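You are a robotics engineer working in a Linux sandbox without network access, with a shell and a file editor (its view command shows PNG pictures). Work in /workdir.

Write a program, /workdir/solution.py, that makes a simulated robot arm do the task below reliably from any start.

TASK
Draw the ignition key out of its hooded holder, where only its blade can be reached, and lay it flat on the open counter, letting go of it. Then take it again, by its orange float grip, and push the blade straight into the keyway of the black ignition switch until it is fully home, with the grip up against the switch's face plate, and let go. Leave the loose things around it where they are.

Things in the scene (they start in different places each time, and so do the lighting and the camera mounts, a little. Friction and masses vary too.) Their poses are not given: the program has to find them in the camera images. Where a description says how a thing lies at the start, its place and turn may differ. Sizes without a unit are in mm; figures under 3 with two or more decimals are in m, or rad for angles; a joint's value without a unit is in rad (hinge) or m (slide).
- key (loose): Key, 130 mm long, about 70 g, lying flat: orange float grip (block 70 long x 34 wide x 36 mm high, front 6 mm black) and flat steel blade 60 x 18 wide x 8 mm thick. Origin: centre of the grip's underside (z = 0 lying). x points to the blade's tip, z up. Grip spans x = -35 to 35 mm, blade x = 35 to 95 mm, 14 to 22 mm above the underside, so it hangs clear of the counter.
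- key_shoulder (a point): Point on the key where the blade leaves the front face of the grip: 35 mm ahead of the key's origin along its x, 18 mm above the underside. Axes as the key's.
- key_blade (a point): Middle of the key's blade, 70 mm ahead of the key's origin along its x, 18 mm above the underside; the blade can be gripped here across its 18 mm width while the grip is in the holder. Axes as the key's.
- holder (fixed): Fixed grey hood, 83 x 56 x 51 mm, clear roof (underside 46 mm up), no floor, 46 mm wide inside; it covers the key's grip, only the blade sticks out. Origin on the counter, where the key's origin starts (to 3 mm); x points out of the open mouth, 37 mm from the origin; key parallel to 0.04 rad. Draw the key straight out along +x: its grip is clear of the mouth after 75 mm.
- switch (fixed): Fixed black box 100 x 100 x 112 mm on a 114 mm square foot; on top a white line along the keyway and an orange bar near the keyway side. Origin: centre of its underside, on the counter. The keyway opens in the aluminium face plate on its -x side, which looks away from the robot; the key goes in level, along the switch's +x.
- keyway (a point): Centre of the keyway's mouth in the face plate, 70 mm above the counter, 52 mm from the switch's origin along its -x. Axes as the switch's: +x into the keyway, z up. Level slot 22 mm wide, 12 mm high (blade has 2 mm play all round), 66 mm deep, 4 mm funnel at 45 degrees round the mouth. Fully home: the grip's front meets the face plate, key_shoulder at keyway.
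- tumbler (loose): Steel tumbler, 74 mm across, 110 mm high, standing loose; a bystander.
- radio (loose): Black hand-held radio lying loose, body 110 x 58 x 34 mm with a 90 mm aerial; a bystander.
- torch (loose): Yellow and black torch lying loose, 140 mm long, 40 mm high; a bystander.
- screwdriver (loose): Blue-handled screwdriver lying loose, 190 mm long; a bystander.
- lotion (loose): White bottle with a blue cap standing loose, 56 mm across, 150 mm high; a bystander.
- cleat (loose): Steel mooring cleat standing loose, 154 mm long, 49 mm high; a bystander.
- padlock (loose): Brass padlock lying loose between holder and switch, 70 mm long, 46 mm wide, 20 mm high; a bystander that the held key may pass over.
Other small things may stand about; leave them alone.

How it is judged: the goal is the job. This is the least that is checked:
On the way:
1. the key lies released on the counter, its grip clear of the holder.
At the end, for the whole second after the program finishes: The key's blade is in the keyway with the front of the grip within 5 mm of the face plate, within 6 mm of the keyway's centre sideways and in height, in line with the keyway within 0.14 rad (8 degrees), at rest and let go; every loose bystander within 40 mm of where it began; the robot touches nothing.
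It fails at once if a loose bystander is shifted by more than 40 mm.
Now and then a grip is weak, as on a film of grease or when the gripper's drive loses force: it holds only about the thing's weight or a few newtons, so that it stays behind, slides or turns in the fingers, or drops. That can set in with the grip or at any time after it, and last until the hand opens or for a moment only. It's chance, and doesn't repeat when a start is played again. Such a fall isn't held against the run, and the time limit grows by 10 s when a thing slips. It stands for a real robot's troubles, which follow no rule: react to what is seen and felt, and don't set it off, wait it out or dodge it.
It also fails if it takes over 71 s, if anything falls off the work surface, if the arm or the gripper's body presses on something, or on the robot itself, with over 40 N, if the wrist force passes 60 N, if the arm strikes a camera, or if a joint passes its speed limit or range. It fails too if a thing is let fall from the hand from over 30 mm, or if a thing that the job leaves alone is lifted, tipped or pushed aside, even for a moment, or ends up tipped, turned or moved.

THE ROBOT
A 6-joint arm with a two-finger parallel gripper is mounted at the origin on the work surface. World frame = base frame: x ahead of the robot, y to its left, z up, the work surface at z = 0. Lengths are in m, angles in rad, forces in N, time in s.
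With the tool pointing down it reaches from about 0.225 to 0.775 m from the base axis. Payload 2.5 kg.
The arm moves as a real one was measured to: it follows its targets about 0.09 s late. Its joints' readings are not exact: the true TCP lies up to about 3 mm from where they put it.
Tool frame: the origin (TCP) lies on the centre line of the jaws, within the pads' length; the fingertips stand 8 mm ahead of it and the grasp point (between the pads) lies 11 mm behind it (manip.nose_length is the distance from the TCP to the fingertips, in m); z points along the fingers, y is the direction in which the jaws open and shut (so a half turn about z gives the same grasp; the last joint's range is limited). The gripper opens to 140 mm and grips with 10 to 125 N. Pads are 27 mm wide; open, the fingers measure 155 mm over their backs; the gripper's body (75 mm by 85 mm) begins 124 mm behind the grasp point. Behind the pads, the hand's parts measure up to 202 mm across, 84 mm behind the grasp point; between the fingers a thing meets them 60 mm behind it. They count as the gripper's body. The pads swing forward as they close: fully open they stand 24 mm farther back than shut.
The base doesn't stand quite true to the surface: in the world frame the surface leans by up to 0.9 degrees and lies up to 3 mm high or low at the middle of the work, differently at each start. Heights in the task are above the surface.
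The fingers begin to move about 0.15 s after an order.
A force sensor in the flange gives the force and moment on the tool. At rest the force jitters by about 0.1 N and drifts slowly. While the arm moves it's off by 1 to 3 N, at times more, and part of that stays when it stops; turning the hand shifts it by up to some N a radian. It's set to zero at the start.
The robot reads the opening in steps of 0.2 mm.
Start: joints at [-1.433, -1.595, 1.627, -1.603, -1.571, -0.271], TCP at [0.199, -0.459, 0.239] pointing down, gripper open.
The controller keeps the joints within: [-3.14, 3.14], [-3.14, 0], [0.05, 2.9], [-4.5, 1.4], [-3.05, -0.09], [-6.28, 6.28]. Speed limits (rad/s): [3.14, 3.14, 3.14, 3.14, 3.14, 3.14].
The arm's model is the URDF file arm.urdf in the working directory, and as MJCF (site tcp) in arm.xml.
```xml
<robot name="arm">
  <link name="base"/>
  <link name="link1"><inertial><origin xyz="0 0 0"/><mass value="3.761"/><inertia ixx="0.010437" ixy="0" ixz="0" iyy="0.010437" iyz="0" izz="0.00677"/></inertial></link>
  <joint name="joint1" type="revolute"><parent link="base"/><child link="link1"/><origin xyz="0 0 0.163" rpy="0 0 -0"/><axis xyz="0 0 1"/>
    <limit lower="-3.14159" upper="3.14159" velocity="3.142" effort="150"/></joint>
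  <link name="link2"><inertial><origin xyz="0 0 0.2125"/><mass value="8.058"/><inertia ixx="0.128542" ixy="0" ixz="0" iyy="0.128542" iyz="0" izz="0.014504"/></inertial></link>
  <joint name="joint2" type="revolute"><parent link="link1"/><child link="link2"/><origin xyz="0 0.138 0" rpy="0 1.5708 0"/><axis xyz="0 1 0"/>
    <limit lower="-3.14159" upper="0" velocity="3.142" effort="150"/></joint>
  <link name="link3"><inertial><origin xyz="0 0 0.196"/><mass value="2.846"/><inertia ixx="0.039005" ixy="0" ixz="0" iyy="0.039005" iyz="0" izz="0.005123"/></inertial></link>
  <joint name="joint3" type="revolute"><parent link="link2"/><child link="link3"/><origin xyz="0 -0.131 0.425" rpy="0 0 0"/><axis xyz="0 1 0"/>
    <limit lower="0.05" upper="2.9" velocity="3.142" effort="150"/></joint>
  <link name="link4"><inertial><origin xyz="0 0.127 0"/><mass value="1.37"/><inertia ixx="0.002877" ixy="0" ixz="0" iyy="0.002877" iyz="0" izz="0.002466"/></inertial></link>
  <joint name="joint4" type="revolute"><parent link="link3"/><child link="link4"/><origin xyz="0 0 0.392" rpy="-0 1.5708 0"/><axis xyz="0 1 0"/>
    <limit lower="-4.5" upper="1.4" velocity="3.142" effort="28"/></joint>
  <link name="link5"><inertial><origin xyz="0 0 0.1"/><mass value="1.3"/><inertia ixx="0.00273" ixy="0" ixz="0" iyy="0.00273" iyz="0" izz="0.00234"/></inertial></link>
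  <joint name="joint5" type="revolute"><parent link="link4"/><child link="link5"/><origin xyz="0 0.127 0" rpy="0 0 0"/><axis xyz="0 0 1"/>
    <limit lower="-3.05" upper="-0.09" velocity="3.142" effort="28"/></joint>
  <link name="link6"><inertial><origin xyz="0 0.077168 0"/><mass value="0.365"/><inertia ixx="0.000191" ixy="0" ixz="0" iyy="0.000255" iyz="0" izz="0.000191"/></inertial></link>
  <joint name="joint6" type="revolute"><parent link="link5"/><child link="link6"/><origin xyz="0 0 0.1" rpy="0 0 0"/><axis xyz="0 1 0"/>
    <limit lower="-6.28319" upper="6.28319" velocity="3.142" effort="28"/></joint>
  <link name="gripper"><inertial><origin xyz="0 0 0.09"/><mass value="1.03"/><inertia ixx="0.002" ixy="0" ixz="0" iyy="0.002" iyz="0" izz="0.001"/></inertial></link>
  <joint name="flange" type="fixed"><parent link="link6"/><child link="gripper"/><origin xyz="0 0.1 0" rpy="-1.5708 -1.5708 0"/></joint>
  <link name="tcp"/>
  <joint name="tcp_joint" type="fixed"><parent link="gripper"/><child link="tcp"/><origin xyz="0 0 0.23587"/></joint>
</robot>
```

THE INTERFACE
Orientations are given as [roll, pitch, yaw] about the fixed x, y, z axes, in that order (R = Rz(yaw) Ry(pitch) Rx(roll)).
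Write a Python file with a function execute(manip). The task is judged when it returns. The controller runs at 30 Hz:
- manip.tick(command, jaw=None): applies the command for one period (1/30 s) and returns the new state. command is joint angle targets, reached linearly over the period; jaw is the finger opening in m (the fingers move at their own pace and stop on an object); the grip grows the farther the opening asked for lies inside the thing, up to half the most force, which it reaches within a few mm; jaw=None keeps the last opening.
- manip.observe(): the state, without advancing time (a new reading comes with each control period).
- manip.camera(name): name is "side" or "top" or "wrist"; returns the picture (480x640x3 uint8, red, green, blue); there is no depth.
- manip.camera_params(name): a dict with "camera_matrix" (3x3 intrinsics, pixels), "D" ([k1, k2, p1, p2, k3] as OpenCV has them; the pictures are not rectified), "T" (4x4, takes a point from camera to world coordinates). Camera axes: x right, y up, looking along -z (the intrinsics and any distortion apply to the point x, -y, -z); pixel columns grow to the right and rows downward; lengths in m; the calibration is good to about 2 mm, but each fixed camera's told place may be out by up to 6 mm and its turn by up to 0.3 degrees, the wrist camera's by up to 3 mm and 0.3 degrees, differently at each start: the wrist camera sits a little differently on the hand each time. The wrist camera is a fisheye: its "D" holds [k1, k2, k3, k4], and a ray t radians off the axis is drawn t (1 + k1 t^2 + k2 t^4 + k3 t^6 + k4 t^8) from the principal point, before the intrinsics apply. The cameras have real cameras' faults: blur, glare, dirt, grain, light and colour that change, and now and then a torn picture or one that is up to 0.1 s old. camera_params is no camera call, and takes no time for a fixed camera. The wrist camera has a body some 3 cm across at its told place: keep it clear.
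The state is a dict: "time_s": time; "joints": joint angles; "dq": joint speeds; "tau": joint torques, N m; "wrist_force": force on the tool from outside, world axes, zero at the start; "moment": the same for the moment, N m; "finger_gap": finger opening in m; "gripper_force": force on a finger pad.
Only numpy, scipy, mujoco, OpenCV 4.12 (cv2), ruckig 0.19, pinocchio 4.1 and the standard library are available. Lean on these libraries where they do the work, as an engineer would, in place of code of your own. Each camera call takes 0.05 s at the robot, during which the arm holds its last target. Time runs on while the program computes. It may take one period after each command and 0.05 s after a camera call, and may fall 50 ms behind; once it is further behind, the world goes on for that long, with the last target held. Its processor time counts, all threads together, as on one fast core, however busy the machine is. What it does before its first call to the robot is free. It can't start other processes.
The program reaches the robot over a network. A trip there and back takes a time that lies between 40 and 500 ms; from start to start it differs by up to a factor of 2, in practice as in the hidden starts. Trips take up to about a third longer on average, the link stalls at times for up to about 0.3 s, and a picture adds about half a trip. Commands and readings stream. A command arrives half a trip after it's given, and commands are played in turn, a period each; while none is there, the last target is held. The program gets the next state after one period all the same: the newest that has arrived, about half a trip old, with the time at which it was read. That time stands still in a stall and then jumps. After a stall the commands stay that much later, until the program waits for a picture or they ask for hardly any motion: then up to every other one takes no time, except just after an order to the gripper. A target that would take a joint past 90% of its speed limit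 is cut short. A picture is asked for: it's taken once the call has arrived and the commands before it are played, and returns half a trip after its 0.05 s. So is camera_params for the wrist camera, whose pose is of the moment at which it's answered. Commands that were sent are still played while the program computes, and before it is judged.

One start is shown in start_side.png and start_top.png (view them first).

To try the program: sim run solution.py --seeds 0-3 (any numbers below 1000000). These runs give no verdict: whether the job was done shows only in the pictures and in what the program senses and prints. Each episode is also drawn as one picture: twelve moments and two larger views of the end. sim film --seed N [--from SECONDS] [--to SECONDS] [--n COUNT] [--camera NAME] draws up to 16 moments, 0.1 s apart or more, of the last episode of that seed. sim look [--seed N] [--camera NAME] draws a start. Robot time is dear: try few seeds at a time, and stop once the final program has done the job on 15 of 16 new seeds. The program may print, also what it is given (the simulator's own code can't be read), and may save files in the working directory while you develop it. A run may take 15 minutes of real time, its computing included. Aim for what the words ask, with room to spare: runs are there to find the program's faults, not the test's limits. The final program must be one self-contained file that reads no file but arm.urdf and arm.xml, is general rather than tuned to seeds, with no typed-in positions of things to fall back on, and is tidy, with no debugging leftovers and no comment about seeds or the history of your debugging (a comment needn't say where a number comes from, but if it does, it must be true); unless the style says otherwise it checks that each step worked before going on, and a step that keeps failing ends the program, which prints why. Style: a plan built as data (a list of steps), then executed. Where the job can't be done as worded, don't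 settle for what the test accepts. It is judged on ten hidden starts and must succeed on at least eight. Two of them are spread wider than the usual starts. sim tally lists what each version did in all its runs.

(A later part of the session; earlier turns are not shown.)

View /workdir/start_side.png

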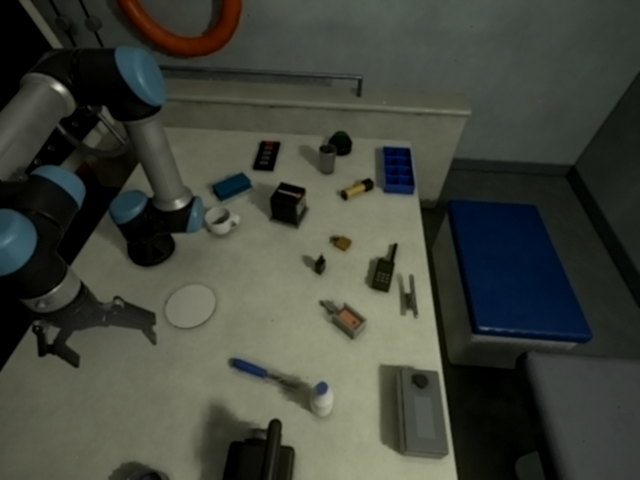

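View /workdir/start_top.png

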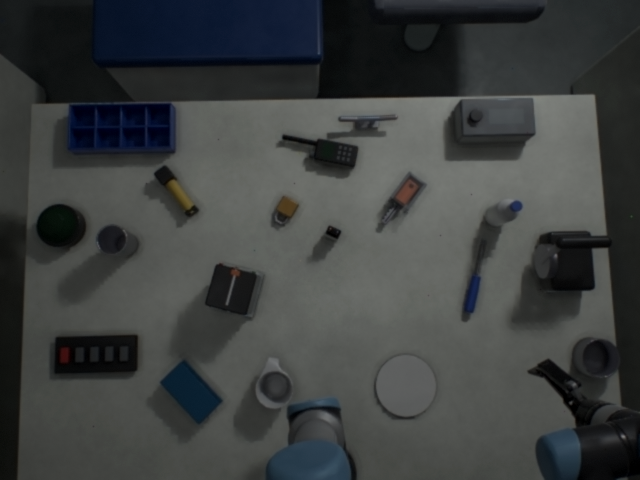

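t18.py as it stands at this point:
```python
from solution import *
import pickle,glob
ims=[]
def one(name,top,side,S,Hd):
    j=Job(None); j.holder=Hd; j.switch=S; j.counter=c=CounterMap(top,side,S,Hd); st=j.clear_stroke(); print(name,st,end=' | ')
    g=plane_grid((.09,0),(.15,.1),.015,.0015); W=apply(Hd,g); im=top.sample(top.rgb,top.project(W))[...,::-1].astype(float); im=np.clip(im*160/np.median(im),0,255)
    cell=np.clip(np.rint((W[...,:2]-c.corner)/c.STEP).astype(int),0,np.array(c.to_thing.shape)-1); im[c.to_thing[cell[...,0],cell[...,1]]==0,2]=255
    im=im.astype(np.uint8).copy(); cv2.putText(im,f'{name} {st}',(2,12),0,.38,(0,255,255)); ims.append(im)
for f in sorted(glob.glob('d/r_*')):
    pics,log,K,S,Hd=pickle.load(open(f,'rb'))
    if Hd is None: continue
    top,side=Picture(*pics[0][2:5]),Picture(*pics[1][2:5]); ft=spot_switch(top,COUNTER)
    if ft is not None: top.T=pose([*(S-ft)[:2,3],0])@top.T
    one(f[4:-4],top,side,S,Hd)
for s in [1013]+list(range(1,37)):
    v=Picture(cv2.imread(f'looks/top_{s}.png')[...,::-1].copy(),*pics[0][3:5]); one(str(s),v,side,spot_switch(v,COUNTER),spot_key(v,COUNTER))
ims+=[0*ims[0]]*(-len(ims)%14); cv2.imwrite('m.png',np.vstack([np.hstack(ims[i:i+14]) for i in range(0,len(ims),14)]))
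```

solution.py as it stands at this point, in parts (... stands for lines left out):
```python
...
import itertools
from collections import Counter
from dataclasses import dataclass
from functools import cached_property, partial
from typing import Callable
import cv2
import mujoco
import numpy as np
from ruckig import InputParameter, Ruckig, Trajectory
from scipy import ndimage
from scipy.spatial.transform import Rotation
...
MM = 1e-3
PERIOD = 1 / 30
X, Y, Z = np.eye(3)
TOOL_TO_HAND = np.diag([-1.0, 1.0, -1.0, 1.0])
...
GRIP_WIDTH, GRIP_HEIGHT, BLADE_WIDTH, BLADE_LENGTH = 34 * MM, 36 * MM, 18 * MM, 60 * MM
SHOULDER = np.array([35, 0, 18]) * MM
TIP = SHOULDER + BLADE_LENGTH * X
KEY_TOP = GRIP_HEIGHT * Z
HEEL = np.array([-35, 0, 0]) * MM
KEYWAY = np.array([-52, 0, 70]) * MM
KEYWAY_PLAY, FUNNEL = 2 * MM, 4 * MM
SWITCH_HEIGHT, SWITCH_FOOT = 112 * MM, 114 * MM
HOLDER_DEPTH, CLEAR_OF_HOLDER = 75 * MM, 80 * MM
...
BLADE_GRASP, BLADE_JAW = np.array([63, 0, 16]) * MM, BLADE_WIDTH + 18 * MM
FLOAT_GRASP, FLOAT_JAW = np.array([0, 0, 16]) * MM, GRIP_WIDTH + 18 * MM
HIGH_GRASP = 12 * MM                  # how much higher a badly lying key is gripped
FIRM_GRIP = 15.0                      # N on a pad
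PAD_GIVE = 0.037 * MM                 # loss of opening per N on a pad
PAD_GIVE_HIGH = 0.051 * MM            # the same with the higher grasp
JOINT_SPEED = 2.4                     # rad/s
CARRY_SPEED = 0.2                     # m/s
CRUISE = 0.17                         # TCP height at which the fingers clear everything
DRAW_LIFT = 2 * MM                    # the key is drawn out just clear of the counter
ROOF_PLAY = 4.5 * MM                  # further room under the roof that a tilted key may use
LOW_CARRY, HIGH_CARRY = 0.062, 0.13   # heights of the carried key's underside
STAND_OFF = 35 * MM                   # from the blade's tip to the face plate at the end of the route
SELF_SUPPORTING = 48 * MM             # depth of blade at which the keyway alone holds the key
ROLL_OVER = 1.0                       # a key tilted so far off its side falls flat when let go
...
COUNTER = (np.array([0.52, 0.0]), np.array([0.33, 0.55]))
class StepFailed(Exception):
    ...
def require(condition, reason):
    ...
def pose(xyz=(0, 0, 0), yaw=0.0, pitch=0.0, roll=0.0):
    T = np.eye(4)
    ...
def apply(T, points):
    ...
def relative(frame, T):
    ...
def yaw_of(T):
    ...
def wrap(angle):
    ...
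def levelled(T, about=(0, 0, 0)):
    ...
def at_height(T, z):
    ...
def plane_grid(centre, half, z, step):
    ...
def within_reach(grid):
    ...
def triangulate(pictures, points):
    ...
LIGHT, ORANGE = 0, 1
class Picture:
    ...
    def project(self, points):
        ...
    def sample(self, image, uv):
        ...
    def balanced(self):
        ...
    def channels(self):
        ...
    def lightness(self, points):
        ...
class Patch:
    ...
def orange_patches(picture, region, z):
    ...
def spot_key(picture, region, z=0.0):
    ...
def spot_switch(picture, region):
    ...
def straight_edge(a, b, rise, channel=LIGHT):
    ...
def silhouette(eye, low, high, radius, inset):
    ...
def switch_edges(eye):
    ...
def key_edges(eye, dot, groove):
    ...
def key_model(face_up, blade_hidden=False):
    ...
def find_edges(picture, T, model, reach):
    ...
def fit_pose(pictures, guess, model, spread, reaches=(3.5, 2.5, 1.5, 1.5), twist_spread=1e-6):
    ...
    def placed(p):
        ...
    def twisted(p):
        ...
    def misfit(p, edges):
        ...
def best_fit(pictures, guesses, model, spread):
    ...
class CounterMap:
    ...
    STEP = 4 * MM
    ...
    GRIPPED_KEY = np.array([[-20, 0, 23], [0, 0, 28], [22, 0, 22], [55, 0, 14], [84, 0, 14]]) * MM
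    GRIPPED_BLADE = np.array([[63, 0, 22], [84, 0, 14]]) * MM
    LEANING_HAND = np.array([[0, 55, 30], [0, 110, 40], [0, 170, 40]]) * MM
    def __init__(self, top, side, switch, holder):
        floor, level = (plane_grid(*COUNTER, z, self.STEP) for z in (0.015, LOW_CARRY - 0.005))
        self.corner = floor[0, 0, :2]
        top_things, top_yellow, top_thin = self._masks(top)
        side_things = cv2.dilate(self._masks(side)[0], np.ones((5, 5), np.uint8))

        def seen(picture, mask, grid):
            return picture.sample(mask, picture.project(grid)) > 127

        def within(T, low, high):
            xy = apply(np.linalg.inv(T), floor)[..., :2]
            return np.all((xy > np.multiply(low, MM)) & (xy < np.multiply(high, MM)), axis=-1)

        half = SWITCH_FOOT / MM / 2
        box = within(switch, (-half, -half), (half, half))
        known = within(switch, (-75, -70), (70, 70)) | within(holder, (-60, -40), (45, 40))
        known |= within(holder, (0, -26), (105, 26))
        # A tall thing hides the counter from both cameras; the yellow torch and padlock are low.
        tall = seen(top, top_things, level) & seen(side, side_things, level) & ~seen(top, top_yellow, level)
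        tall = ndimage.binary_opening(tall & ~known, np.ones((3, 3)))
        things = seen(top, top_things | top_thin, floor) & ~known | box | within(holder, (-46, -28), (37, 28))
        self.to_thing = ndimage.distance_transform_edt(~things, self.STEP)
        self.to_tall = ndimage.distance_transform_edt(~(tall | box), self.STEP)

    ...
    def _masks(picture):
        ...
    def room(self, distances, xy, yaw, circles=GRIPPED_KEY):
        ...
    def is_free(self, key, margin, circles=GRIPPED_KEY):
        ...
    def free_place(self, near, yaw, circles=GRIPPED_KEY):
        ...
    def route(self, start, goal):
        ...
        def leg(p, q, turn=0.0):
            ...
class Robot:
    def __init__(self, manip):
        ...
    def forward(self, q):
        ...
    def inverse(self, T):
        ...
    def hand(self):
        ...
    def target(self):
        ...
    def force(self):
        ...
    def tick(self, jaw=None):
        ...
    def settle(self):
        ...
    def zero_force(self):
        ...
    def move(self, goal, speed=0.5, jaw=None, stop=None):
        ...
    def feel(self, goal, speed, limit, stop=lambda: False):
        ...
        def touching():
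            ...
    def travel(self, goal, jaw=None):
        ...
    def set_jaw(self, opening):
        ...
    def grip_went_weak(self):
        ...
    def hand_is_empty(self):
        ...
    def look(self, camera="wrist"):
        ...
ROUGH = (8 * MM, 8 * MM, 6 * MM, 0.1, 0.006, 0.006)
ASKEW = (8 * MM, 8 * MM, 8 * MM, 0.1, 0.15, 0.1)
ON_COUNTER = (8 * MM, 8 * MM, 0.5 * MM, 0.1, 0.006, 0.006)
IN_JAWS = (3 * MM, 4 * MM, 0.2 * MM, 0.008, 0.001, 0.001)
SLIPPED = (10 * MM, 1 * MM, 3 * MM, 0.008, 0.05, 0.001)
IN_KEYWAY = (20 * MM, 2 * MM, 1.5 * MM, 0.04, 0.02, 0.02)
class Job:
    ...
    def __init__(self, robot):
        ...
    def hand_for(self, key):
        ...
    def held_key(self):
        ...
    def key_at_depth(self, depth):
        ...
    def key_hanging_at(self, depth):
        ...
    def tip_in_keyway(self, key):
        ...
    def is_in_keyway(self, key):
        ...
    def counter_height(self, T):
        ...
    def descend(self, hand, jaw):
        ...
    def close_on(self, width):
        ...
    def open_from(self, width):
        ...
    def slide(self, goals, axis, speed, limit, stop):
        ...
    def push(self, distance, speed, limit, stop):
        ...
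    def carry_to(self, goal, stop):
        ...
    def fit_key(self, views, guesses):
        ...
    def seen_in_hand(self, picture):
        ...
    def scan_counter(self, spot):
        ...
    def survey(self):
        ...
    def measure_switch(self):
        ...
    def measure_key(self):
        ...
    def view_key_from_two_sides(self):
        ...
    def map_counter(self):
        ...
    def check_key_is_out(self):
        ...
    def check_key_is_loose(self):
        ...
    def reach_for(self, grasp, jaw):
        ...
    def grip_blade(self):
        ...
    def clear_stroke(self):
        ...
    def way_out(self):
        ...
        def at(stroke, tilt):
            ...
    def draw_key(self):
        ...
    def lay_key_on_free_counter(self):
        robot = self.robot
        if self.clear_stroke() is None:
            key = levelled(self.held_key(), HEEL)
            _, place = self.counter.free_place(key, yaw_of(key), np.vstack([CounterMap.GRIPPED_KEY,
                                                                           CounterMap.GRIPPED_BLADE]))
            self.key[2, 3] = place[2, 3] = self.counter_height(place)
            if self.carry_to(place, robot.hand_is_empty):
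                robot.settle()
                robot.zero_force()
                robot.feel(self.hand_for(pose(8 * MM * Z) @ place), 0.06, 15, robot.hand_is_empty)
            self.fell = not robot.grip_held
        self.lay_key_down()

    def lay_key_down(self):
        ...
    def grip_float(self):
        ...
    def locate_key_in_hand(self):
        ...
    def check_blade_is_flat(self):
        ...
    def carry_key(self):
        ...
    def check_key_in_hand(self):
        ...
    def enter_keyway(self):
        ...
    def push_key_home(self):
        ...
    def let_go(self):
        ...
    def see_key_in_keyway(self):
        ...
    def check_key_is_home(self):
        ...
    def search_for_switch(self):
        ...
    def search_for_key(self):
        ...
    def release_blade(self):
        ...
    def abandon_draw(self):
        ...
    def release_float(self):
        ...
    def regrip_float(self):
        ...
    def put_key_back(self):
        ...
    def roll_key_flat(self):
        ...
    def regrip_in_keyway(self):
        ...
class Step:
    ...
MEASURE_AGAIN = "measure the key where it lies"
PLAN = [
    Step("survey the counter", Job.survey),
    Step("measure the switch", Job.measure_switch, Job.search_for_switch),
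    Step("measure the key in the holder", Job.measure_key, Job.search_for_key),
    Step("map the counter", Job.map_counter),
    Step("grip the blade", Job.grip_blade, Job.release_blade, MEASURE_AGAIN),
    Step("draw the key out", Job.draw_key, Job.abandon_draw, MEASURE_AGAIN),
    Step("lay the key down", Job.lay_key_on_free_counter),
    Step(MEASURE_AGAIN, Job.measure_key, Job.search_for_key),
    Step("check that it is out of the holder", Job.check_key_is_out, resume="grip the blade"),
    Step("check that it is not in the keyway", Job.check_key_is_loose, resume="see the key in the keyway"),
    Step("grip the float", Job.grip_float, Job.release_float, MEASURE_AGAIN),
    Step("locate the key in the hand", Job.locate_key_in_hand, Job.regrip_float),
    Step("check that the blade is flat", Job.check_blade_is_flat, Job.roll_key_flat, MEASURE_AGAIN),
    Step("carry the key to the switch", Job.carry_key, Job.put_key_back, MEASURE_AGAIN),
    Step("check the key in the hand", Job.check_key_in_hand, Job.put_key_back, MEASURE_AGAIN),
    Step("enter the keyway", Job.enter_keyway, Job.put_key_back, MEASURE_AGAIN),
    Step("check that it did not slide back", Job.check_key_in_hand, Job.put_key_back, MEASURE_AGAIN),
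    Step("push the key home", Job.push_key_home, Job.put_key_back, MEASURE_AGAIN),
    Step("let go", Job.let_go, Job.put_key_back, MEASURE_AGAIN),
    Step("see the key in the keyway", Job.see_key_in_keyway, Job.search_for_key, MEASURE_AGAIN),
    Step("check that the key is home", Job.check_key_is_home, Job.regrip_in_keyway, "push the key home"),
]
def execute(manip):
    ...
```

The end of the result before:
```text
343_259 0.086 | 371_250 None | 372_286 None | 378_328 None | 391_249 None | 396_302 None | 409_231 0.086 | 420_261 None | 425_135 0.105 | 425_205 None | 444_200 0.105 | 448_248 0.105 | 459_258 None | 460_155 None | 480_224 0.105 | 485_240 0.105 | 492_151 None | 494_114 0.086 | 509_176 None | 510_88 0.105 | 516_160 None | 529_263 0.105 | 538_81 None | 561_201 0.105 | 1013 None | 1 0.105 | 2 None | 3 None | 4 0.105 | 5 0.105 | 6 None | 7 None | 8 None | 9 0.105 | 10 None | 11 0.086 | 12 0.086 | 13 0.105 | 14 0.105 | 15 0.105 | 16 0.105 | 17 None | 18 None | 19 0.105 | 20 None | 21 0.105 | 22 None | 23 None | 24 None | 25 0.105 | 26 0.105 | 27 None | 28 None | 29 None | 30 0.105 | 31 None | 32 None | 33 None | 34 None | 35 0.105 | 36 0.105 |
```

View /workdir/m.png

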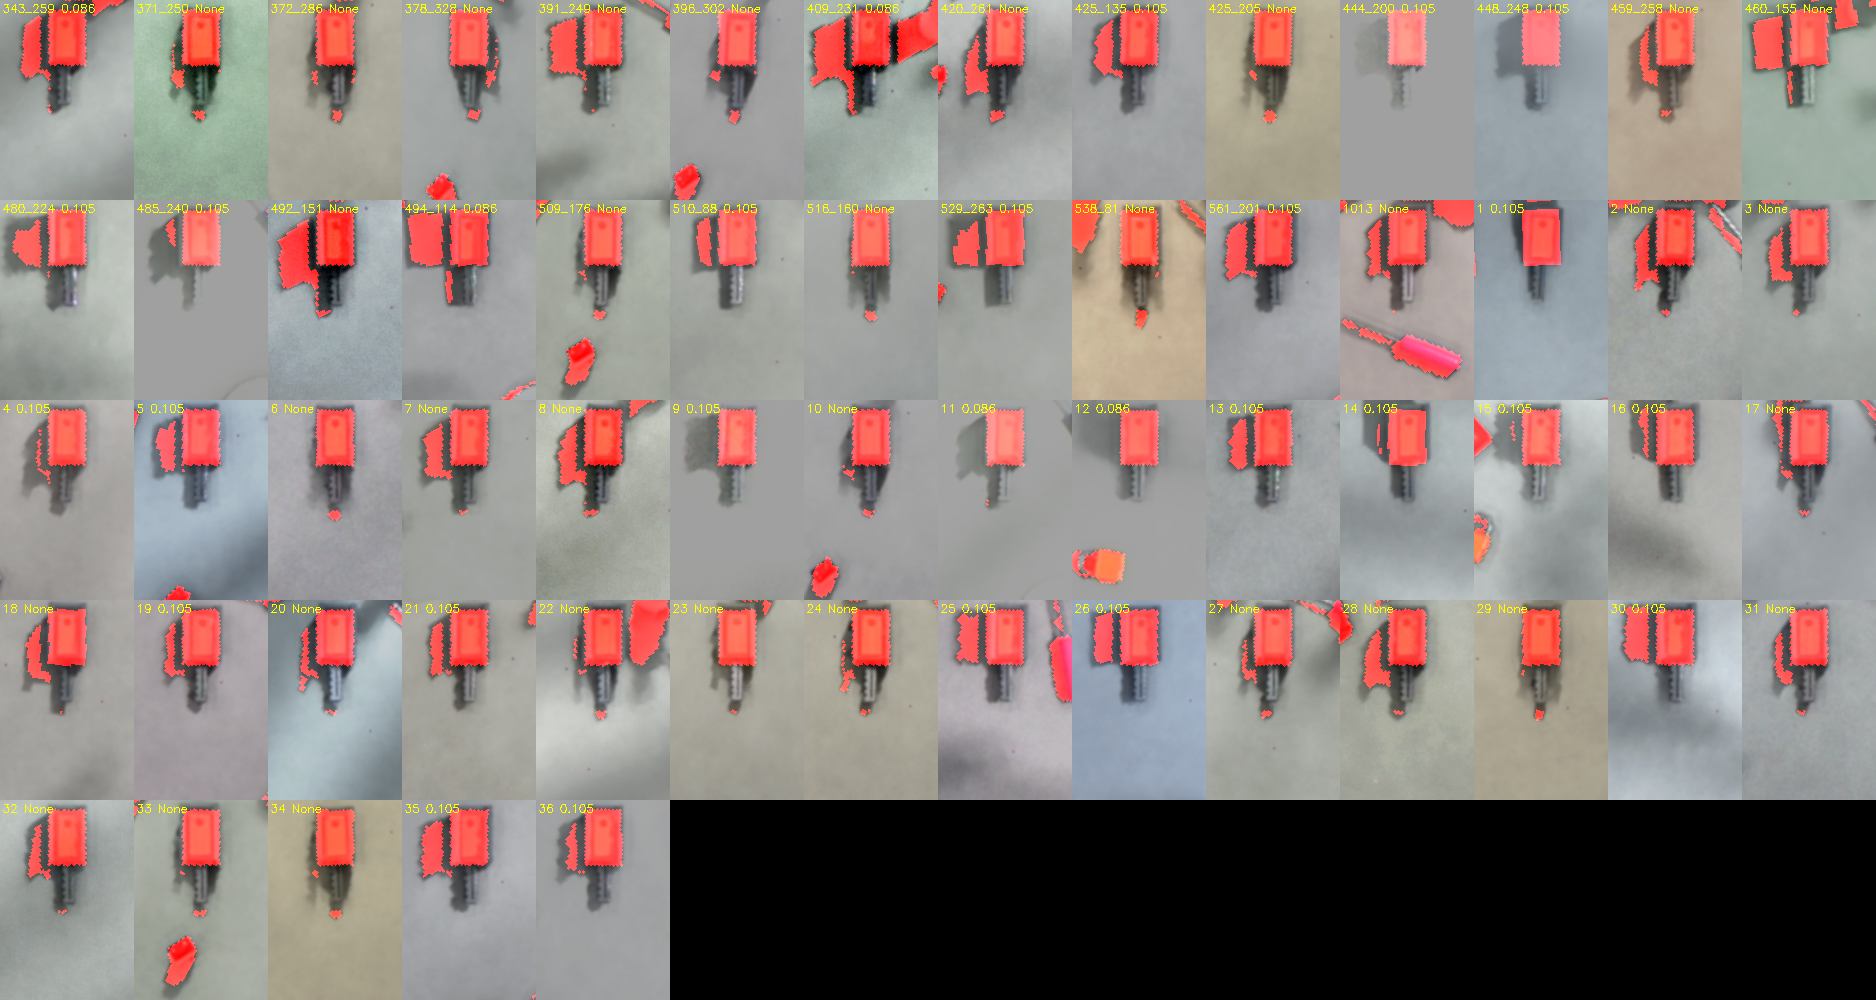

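```bash
cd /workdir; cat > ed15.py <<'E'
exec(open('edlib.py').read())
rep('''        known = within(switch, (-75, -70), (70, 70)) | within(holder, (-60, -40), (45, 40))
        known |= within(holder, (0, -26), (105, 26))
''','''        # Close round switch, holder and blade the pictures show only these and their shadows.
        known = within(switch, (-75, -70), (70, 70)) | within(holder, (-60, -40), (45, 40))
        known |= within(holder, (0, -34), (115, 34)) | within(holder, (0, -22), (130, 22))
''')
rep('''            _, place = self.counter.free_place(key, yaw_of(key), np.vstack([CounterMap.GRIPPED_KEY,
                                                                           CounterMap.GRIPPED_BLADE]))
''','''            shape = np.vstack([CounterMap.GRIPPED_KEY, CounterMap.GRIPPED_BLADE])
            _, place = self.counter.free_place(key, yaw_of(key), shape)
''')
done()
E
python3 ed15.py; python3 t18.py; echo; cat solution.py dbg.py > dev.py; sim run dev.py --seeds 1013,33; sim tally | tail -1; sim film --seed 1013 --from 11.5 --to 19 --n 12 --camera side; cp $(ls -t pics/part_*_1013.png | head -1) m2.png;  python3 - <<'E'
from solution import *
import pickle,glob,os
np.set_printoptions(precision=1,suppress=True,linewidth=200)
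class M:
    def observe(s): return {'joints':np.zeros(6),'finger_gap':0}
    def camera_params(s,n): return {'T':np.eye(4)}
a=Robot(M())
for f in sorted(glob.glob('d/r_*'),key=os.path.getmtime)[-2:]:
  pics,log,K,S,Hd=pickle.load(open(f,'rb')); L=[l for l in log if l[0].startswith(('draw','lay'))]; print(f)
  for t,q,s in L[::9]: H=relative(Hd,a.forward(s['joints'])); print(t[:4],'%.2f'%s['time_s'],1e3*H[:3,3],'%.2f'%H[2,0],Hd[:3,:3].T@(s['wrist_force']-L[0][2]['wrist_force']),'%.0f'%s['gripper_force'])
E
```

```text
343_259 0.105 | 371_250 0.105 | 372_286 0.105 | 378_328 0.105 | 391_249 0.105 | 396_302 0.105 | 409_231 0.105 | 420_261 0.105 | 425_135 0.105 | 425_205 0.105 | 444_200 0.105 | 448_248 0.105 | 459_258 0.105 | 460_155 0.105 | 480_224 0.105 | 485_240 0.105 | 492_151 0.105 | 494_114 0.105 | 509_176 None | 510_88 0.105 | 516_160 0.105 | 529_263 0.105 | 538_81 None | 561_201 0.105 | 1013 None | 1 0.105 | 2 0.105 | 3 0.105 | 4 0.105 | 5 0.105 | 6 0.105 | 7 0.105 | 8 0.105 | 9 0.105 | 10 0.105 | 11 0.105 | 12 0.086 | 13 0.105 | 14 0.105 | 15 0.105 | 16 0.105 | 17 0.105 | 18 0.105 | 19 0.105 | 20 0.105 | 21 0.105 | 22 0.105 | 23 0.105 | 24 0.105 | 25 0.105 | 26 0.105 | 27 0.105 | 28 0.105 | 29 0.105 | 30 0.105 | 31 0.105 | 32 0.105 | 33 None | 34 0.105 | 35 0.105 | 36 0.105 | 
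seed 1013: ran (52.52 s, 1.52 s of it while the program computed)
  peaks (forces smoothed over 0.04 s; joint_speed as a share of its limit): {'wrist_N': 10.52, 'joint_speed': 0.52}
  printed:
        route 0.062 [(461, -335), (440, -424)]
        route 0.062 [(444, -422), (474, 17), (634, 177), (647, 221)]
    28.0 s, carry the key to the switch: the grip went weak on the way
        route 0.062 [(444, -422), (434, -422)]
        route 0.062 [(446, -420), (476, 19), (636, 179), (647, 221)]
    The key is home after 51.1 s.
    survey counter 0.6/0N | measure switch 5.8/6N | measure key the 8.9/5N | grip blade 12.6/5N | draw key 15.7/4N | lay key 20.5/10N | measure key it 23.5/4N | grip float 27.2/28N | locate key the 27.5/4N | carry key the 28.0/0N | measure key it 33.0/4N | grip float 37.1/5N | locate key the 37.3/0N | carry key the 43.5/7N | check key the 44.0/1N | enter keyway 45.6/1N | check it not back 46.0/1N | push key 48.9/10N | let 49.7/3N | see key the 51.1/5N
    d/r_471_267.pkl final short 3.0
seed 33: ran (40.81 s, 0.42 s of it while the program computed)
  peaks (forces smoothed over 0.04 s; joint_speed as a share of its limit): {'wrist_N': 8.45, 'joint_speed': 0.48}
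  printed:
        route 0.13 [(607, -112), (566, -120)]
        route 0.062 [(568, -120), (598, -160), (718, -80), (684, 126)]
    The key is home after 39.5 s.
    survey counter 0.5/0N | measure switch 5.2/4N | measure key the 7.9/4N | grip blade 11.5/5N | draw key 14.7/4N | lay key 20.1/9N | measure key it 22.8/4N | grip float 26.4/29N | locate key the 26.6/0N | carry key the 31.9/7N | check key the 32.4/1N | enter keyway 34.0/1N | check it not back 34.5/1N | push key 37.3/9N | let 38.1/3N | see key the 39.5/5N
    d/r_509_176.pkl final short 2.7
seed 33 drawn, picture: /workdir/pics/film_53_33.png
seed 1013 drawn, picture: /workdir/pics/film_53_1013.png
2 run
The program as it stands hasn't run.
picture: /workdir/pics/part_22_1013.png
d/r_509_176.pkl
draw 11.50 [62.8  0.5 16.8] -0.00 [0. 0. 0.] 61
draw 11.80 [62.7  0.6 19. ] 0.02 [-0.3 -0.1 -4. ] 61
draw 12.11 [61.9  0.6 23.8] 0.06 [-0.7  0.1 -3. ] 61
draw 12.41 [61.9  0.6 24.3] 0.06 [-0.5  0.1 -3.8] 61
draw 12.71 [76.7  0.6 26. ] 0.08 [-0.6  0.1 -3.7] 61
draw 12.94 [86.5  0.6 27.3] 0.09 [-1.  -0.7 -3.6] 61
draw 13.31 [97.6  0.6 30.8] 0.13 [-1.3 -0.5 -3.6] 61
draw 13.52 [104.4   0.6  33. ] 0.15 [-0.6 -0.4 -3.9] 61
draw 13.90 [108.7   0.6  38.8] 0.21 [-0.9 -0.6 -4.2] 61
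draw 14.20 [112.8   0.6  45. ] 0.28 [-1.5 -0.5 -3.9] 61
draw 14.51 [120.9   0.6  46.6] 0.30 [-1.9  0.3 -3.2] 61
lay  14.80 [144.    0.6  46.7] 0.30 [-0.3 -0.4 -3.6] 61
lay  15.10 [149.8   0.9  59.2] 0.26 [-2.2  0.3 -4.6] 61
lay  15.40 [154.1   0.6 114.7] 0.09 [ 0.6 -0.9 -3.1] 61
lay  15.70 [156.7   0.6 145.7] 0.00 [-0.4 -1.  -3.7] 61
lay  16.01 [167.7  33.7 145.6] 0.00 [ 0.8  1.1 -3.3] 61
lay  16.30 [169.8  40.1 145.6] 0.00 [-0.5 -0.4 -3.1] 61
lay  16.60 [169.8  40.1 136.3] 0.00 [ 0.1 -0.6 -3.1] 61
lay  16.91 [169.8  40.1 119.5] 0.00 [ 0.1  0.1 -2.9] 61
lay  17.20 [169.8  40.1 102.3] 0.00 [-0.8 -0.4 -3.4] 61
lay  17.50 [169.8  40.1  84.3] 0.00 [-0.2  0.1 -3.3] 61
lay  17.80 [169.8  40.1  66.3] 0.00 [-0.4  0.1 -3.1] 61
lay  18.10 [169.8  40.1  48.3] 0.00 [-0.5 -0.4 -3.4] 61
lay  18.39 [169.8  40.1  30.8] 0.00 [-0.7  0.4 -3.4] 61
lay  18.71 [169.8  40.1  23.5] 0.00 [-0.4 -0.1 -3.4] 61
lay  19.00 [169.8  40.1  21.3] 0.00 [-0.2 -0.1 -3.4] 61
lay  19.30 [169.8  40.1  18. ] 0.00 [-0.4  0.  -3.2] 61
lay  19.61 [169.6  39.9  17.4] -0.00 [-0.5 -0.7 -1.7] 61
lay  19.90 [169.7  40.1  17.5] 0.00 [-0.4 -0.6 -2.3] 61
d/r_471_267.pkl
draw 12.62 [62.9  0.3 16.5] -0.00 [0. 0. 0.] 61
draw 12.93 [63.   0.2 18.1] 0.02 [ 0.5  0.1 -3. ] 61
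draw 13.22 [62.   0.2 23.5] 0.06 [-0.6  0.3 -2.9] 61
draw 13.52 [62.1  0.2 24. ] 0.06 [-0.2 -0.2 -3.5] 61
draw 13.82 [74.3  0.2 25.4] 0.08 [-0.6 -0.5 -3.2] 61
draw 14.12 [87.   0.2 27.2] 0.09 [-0.9 -0.3 -3.3] 61
draw 14.43 [103.5   0.2  32.4] 0.15 [-0.2 -0.7 -3. ] 61
draw 14.72 [106.8   0.2  35.9] 0.18 [ 0.2  0.1 -3.2] 61
draw 15.03 [111.    0.2  42.2] 0.25 [-0.5  0.3 -2.7] 61
draw 15.32 [113.8   0.2  46.3] 0.29 [-1.1 -0.  -3. ] 61
draw 15.62 [130.2   0.2  46.4] 0.30 [-0.4 -0.4 -3. ] 61
lay  15.93 [148.6   0.2  46.6] 0.30 [-0.7 -0.4 -2.9] 61
lay  16.22 [151.4   0.3  57.2] 0.20 [-0.9 -0.5 -3.1] 61
lay  16.52 [155.7   0.2  75.1] 0.03 [ 0.4 -0.  -2.8] 61
lay  16.82 [154.6   3.2  78.5] 0.00 [ 0.8 -1.2 -3.4] 61
lay  17.12 [126.6  47.   78.5] 0.00 [-0.1 -0.7 -2.8] 61
lay  17.43 [107.5  77.1  78.4] 0.00 [ 0.1 -0.5 -3.7] 61
lay  17.73 [107.3  77.3  78. ] -0.00 [ 0.6 -0.7 -2.6] 61
lay  18.02 [107.4  77.2  63.2] 0.00 [-0.2  0.6 -3.4] 61
lay  18.32 [107.4  77.2  44.7] 0.00 [-0.2 -0.5 -3.5] 61
lay  18.62 [107.4  77.2  26.9] 0.00 [-0.4 -0.2 -4. ] 61
lay  18.91 [107.4  77.2  23.9] 0.00 [-0.1 -0.4 -3.6] 61
lay  19.23 [107.4  77.2  20.8] 0.00 [ 0.1 -0.7 -3.2] 61
lay  19.52 [107.4  77.2  18.3] 0.00 [ 0.1 -0.2 -3.7] 61
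lay  19.82 [107.2  77.3  16.8] -0.00 [ 1.5 -0.3  2.6] 61
lay  20.12 [107.3  77.3  17. ] -0.00 [-0.2 -0.2 -2.7] 61
lay  20.43 [107.3  77.3  17. ] -0.00 [-0.5 -0.2 -2.5] 61
```

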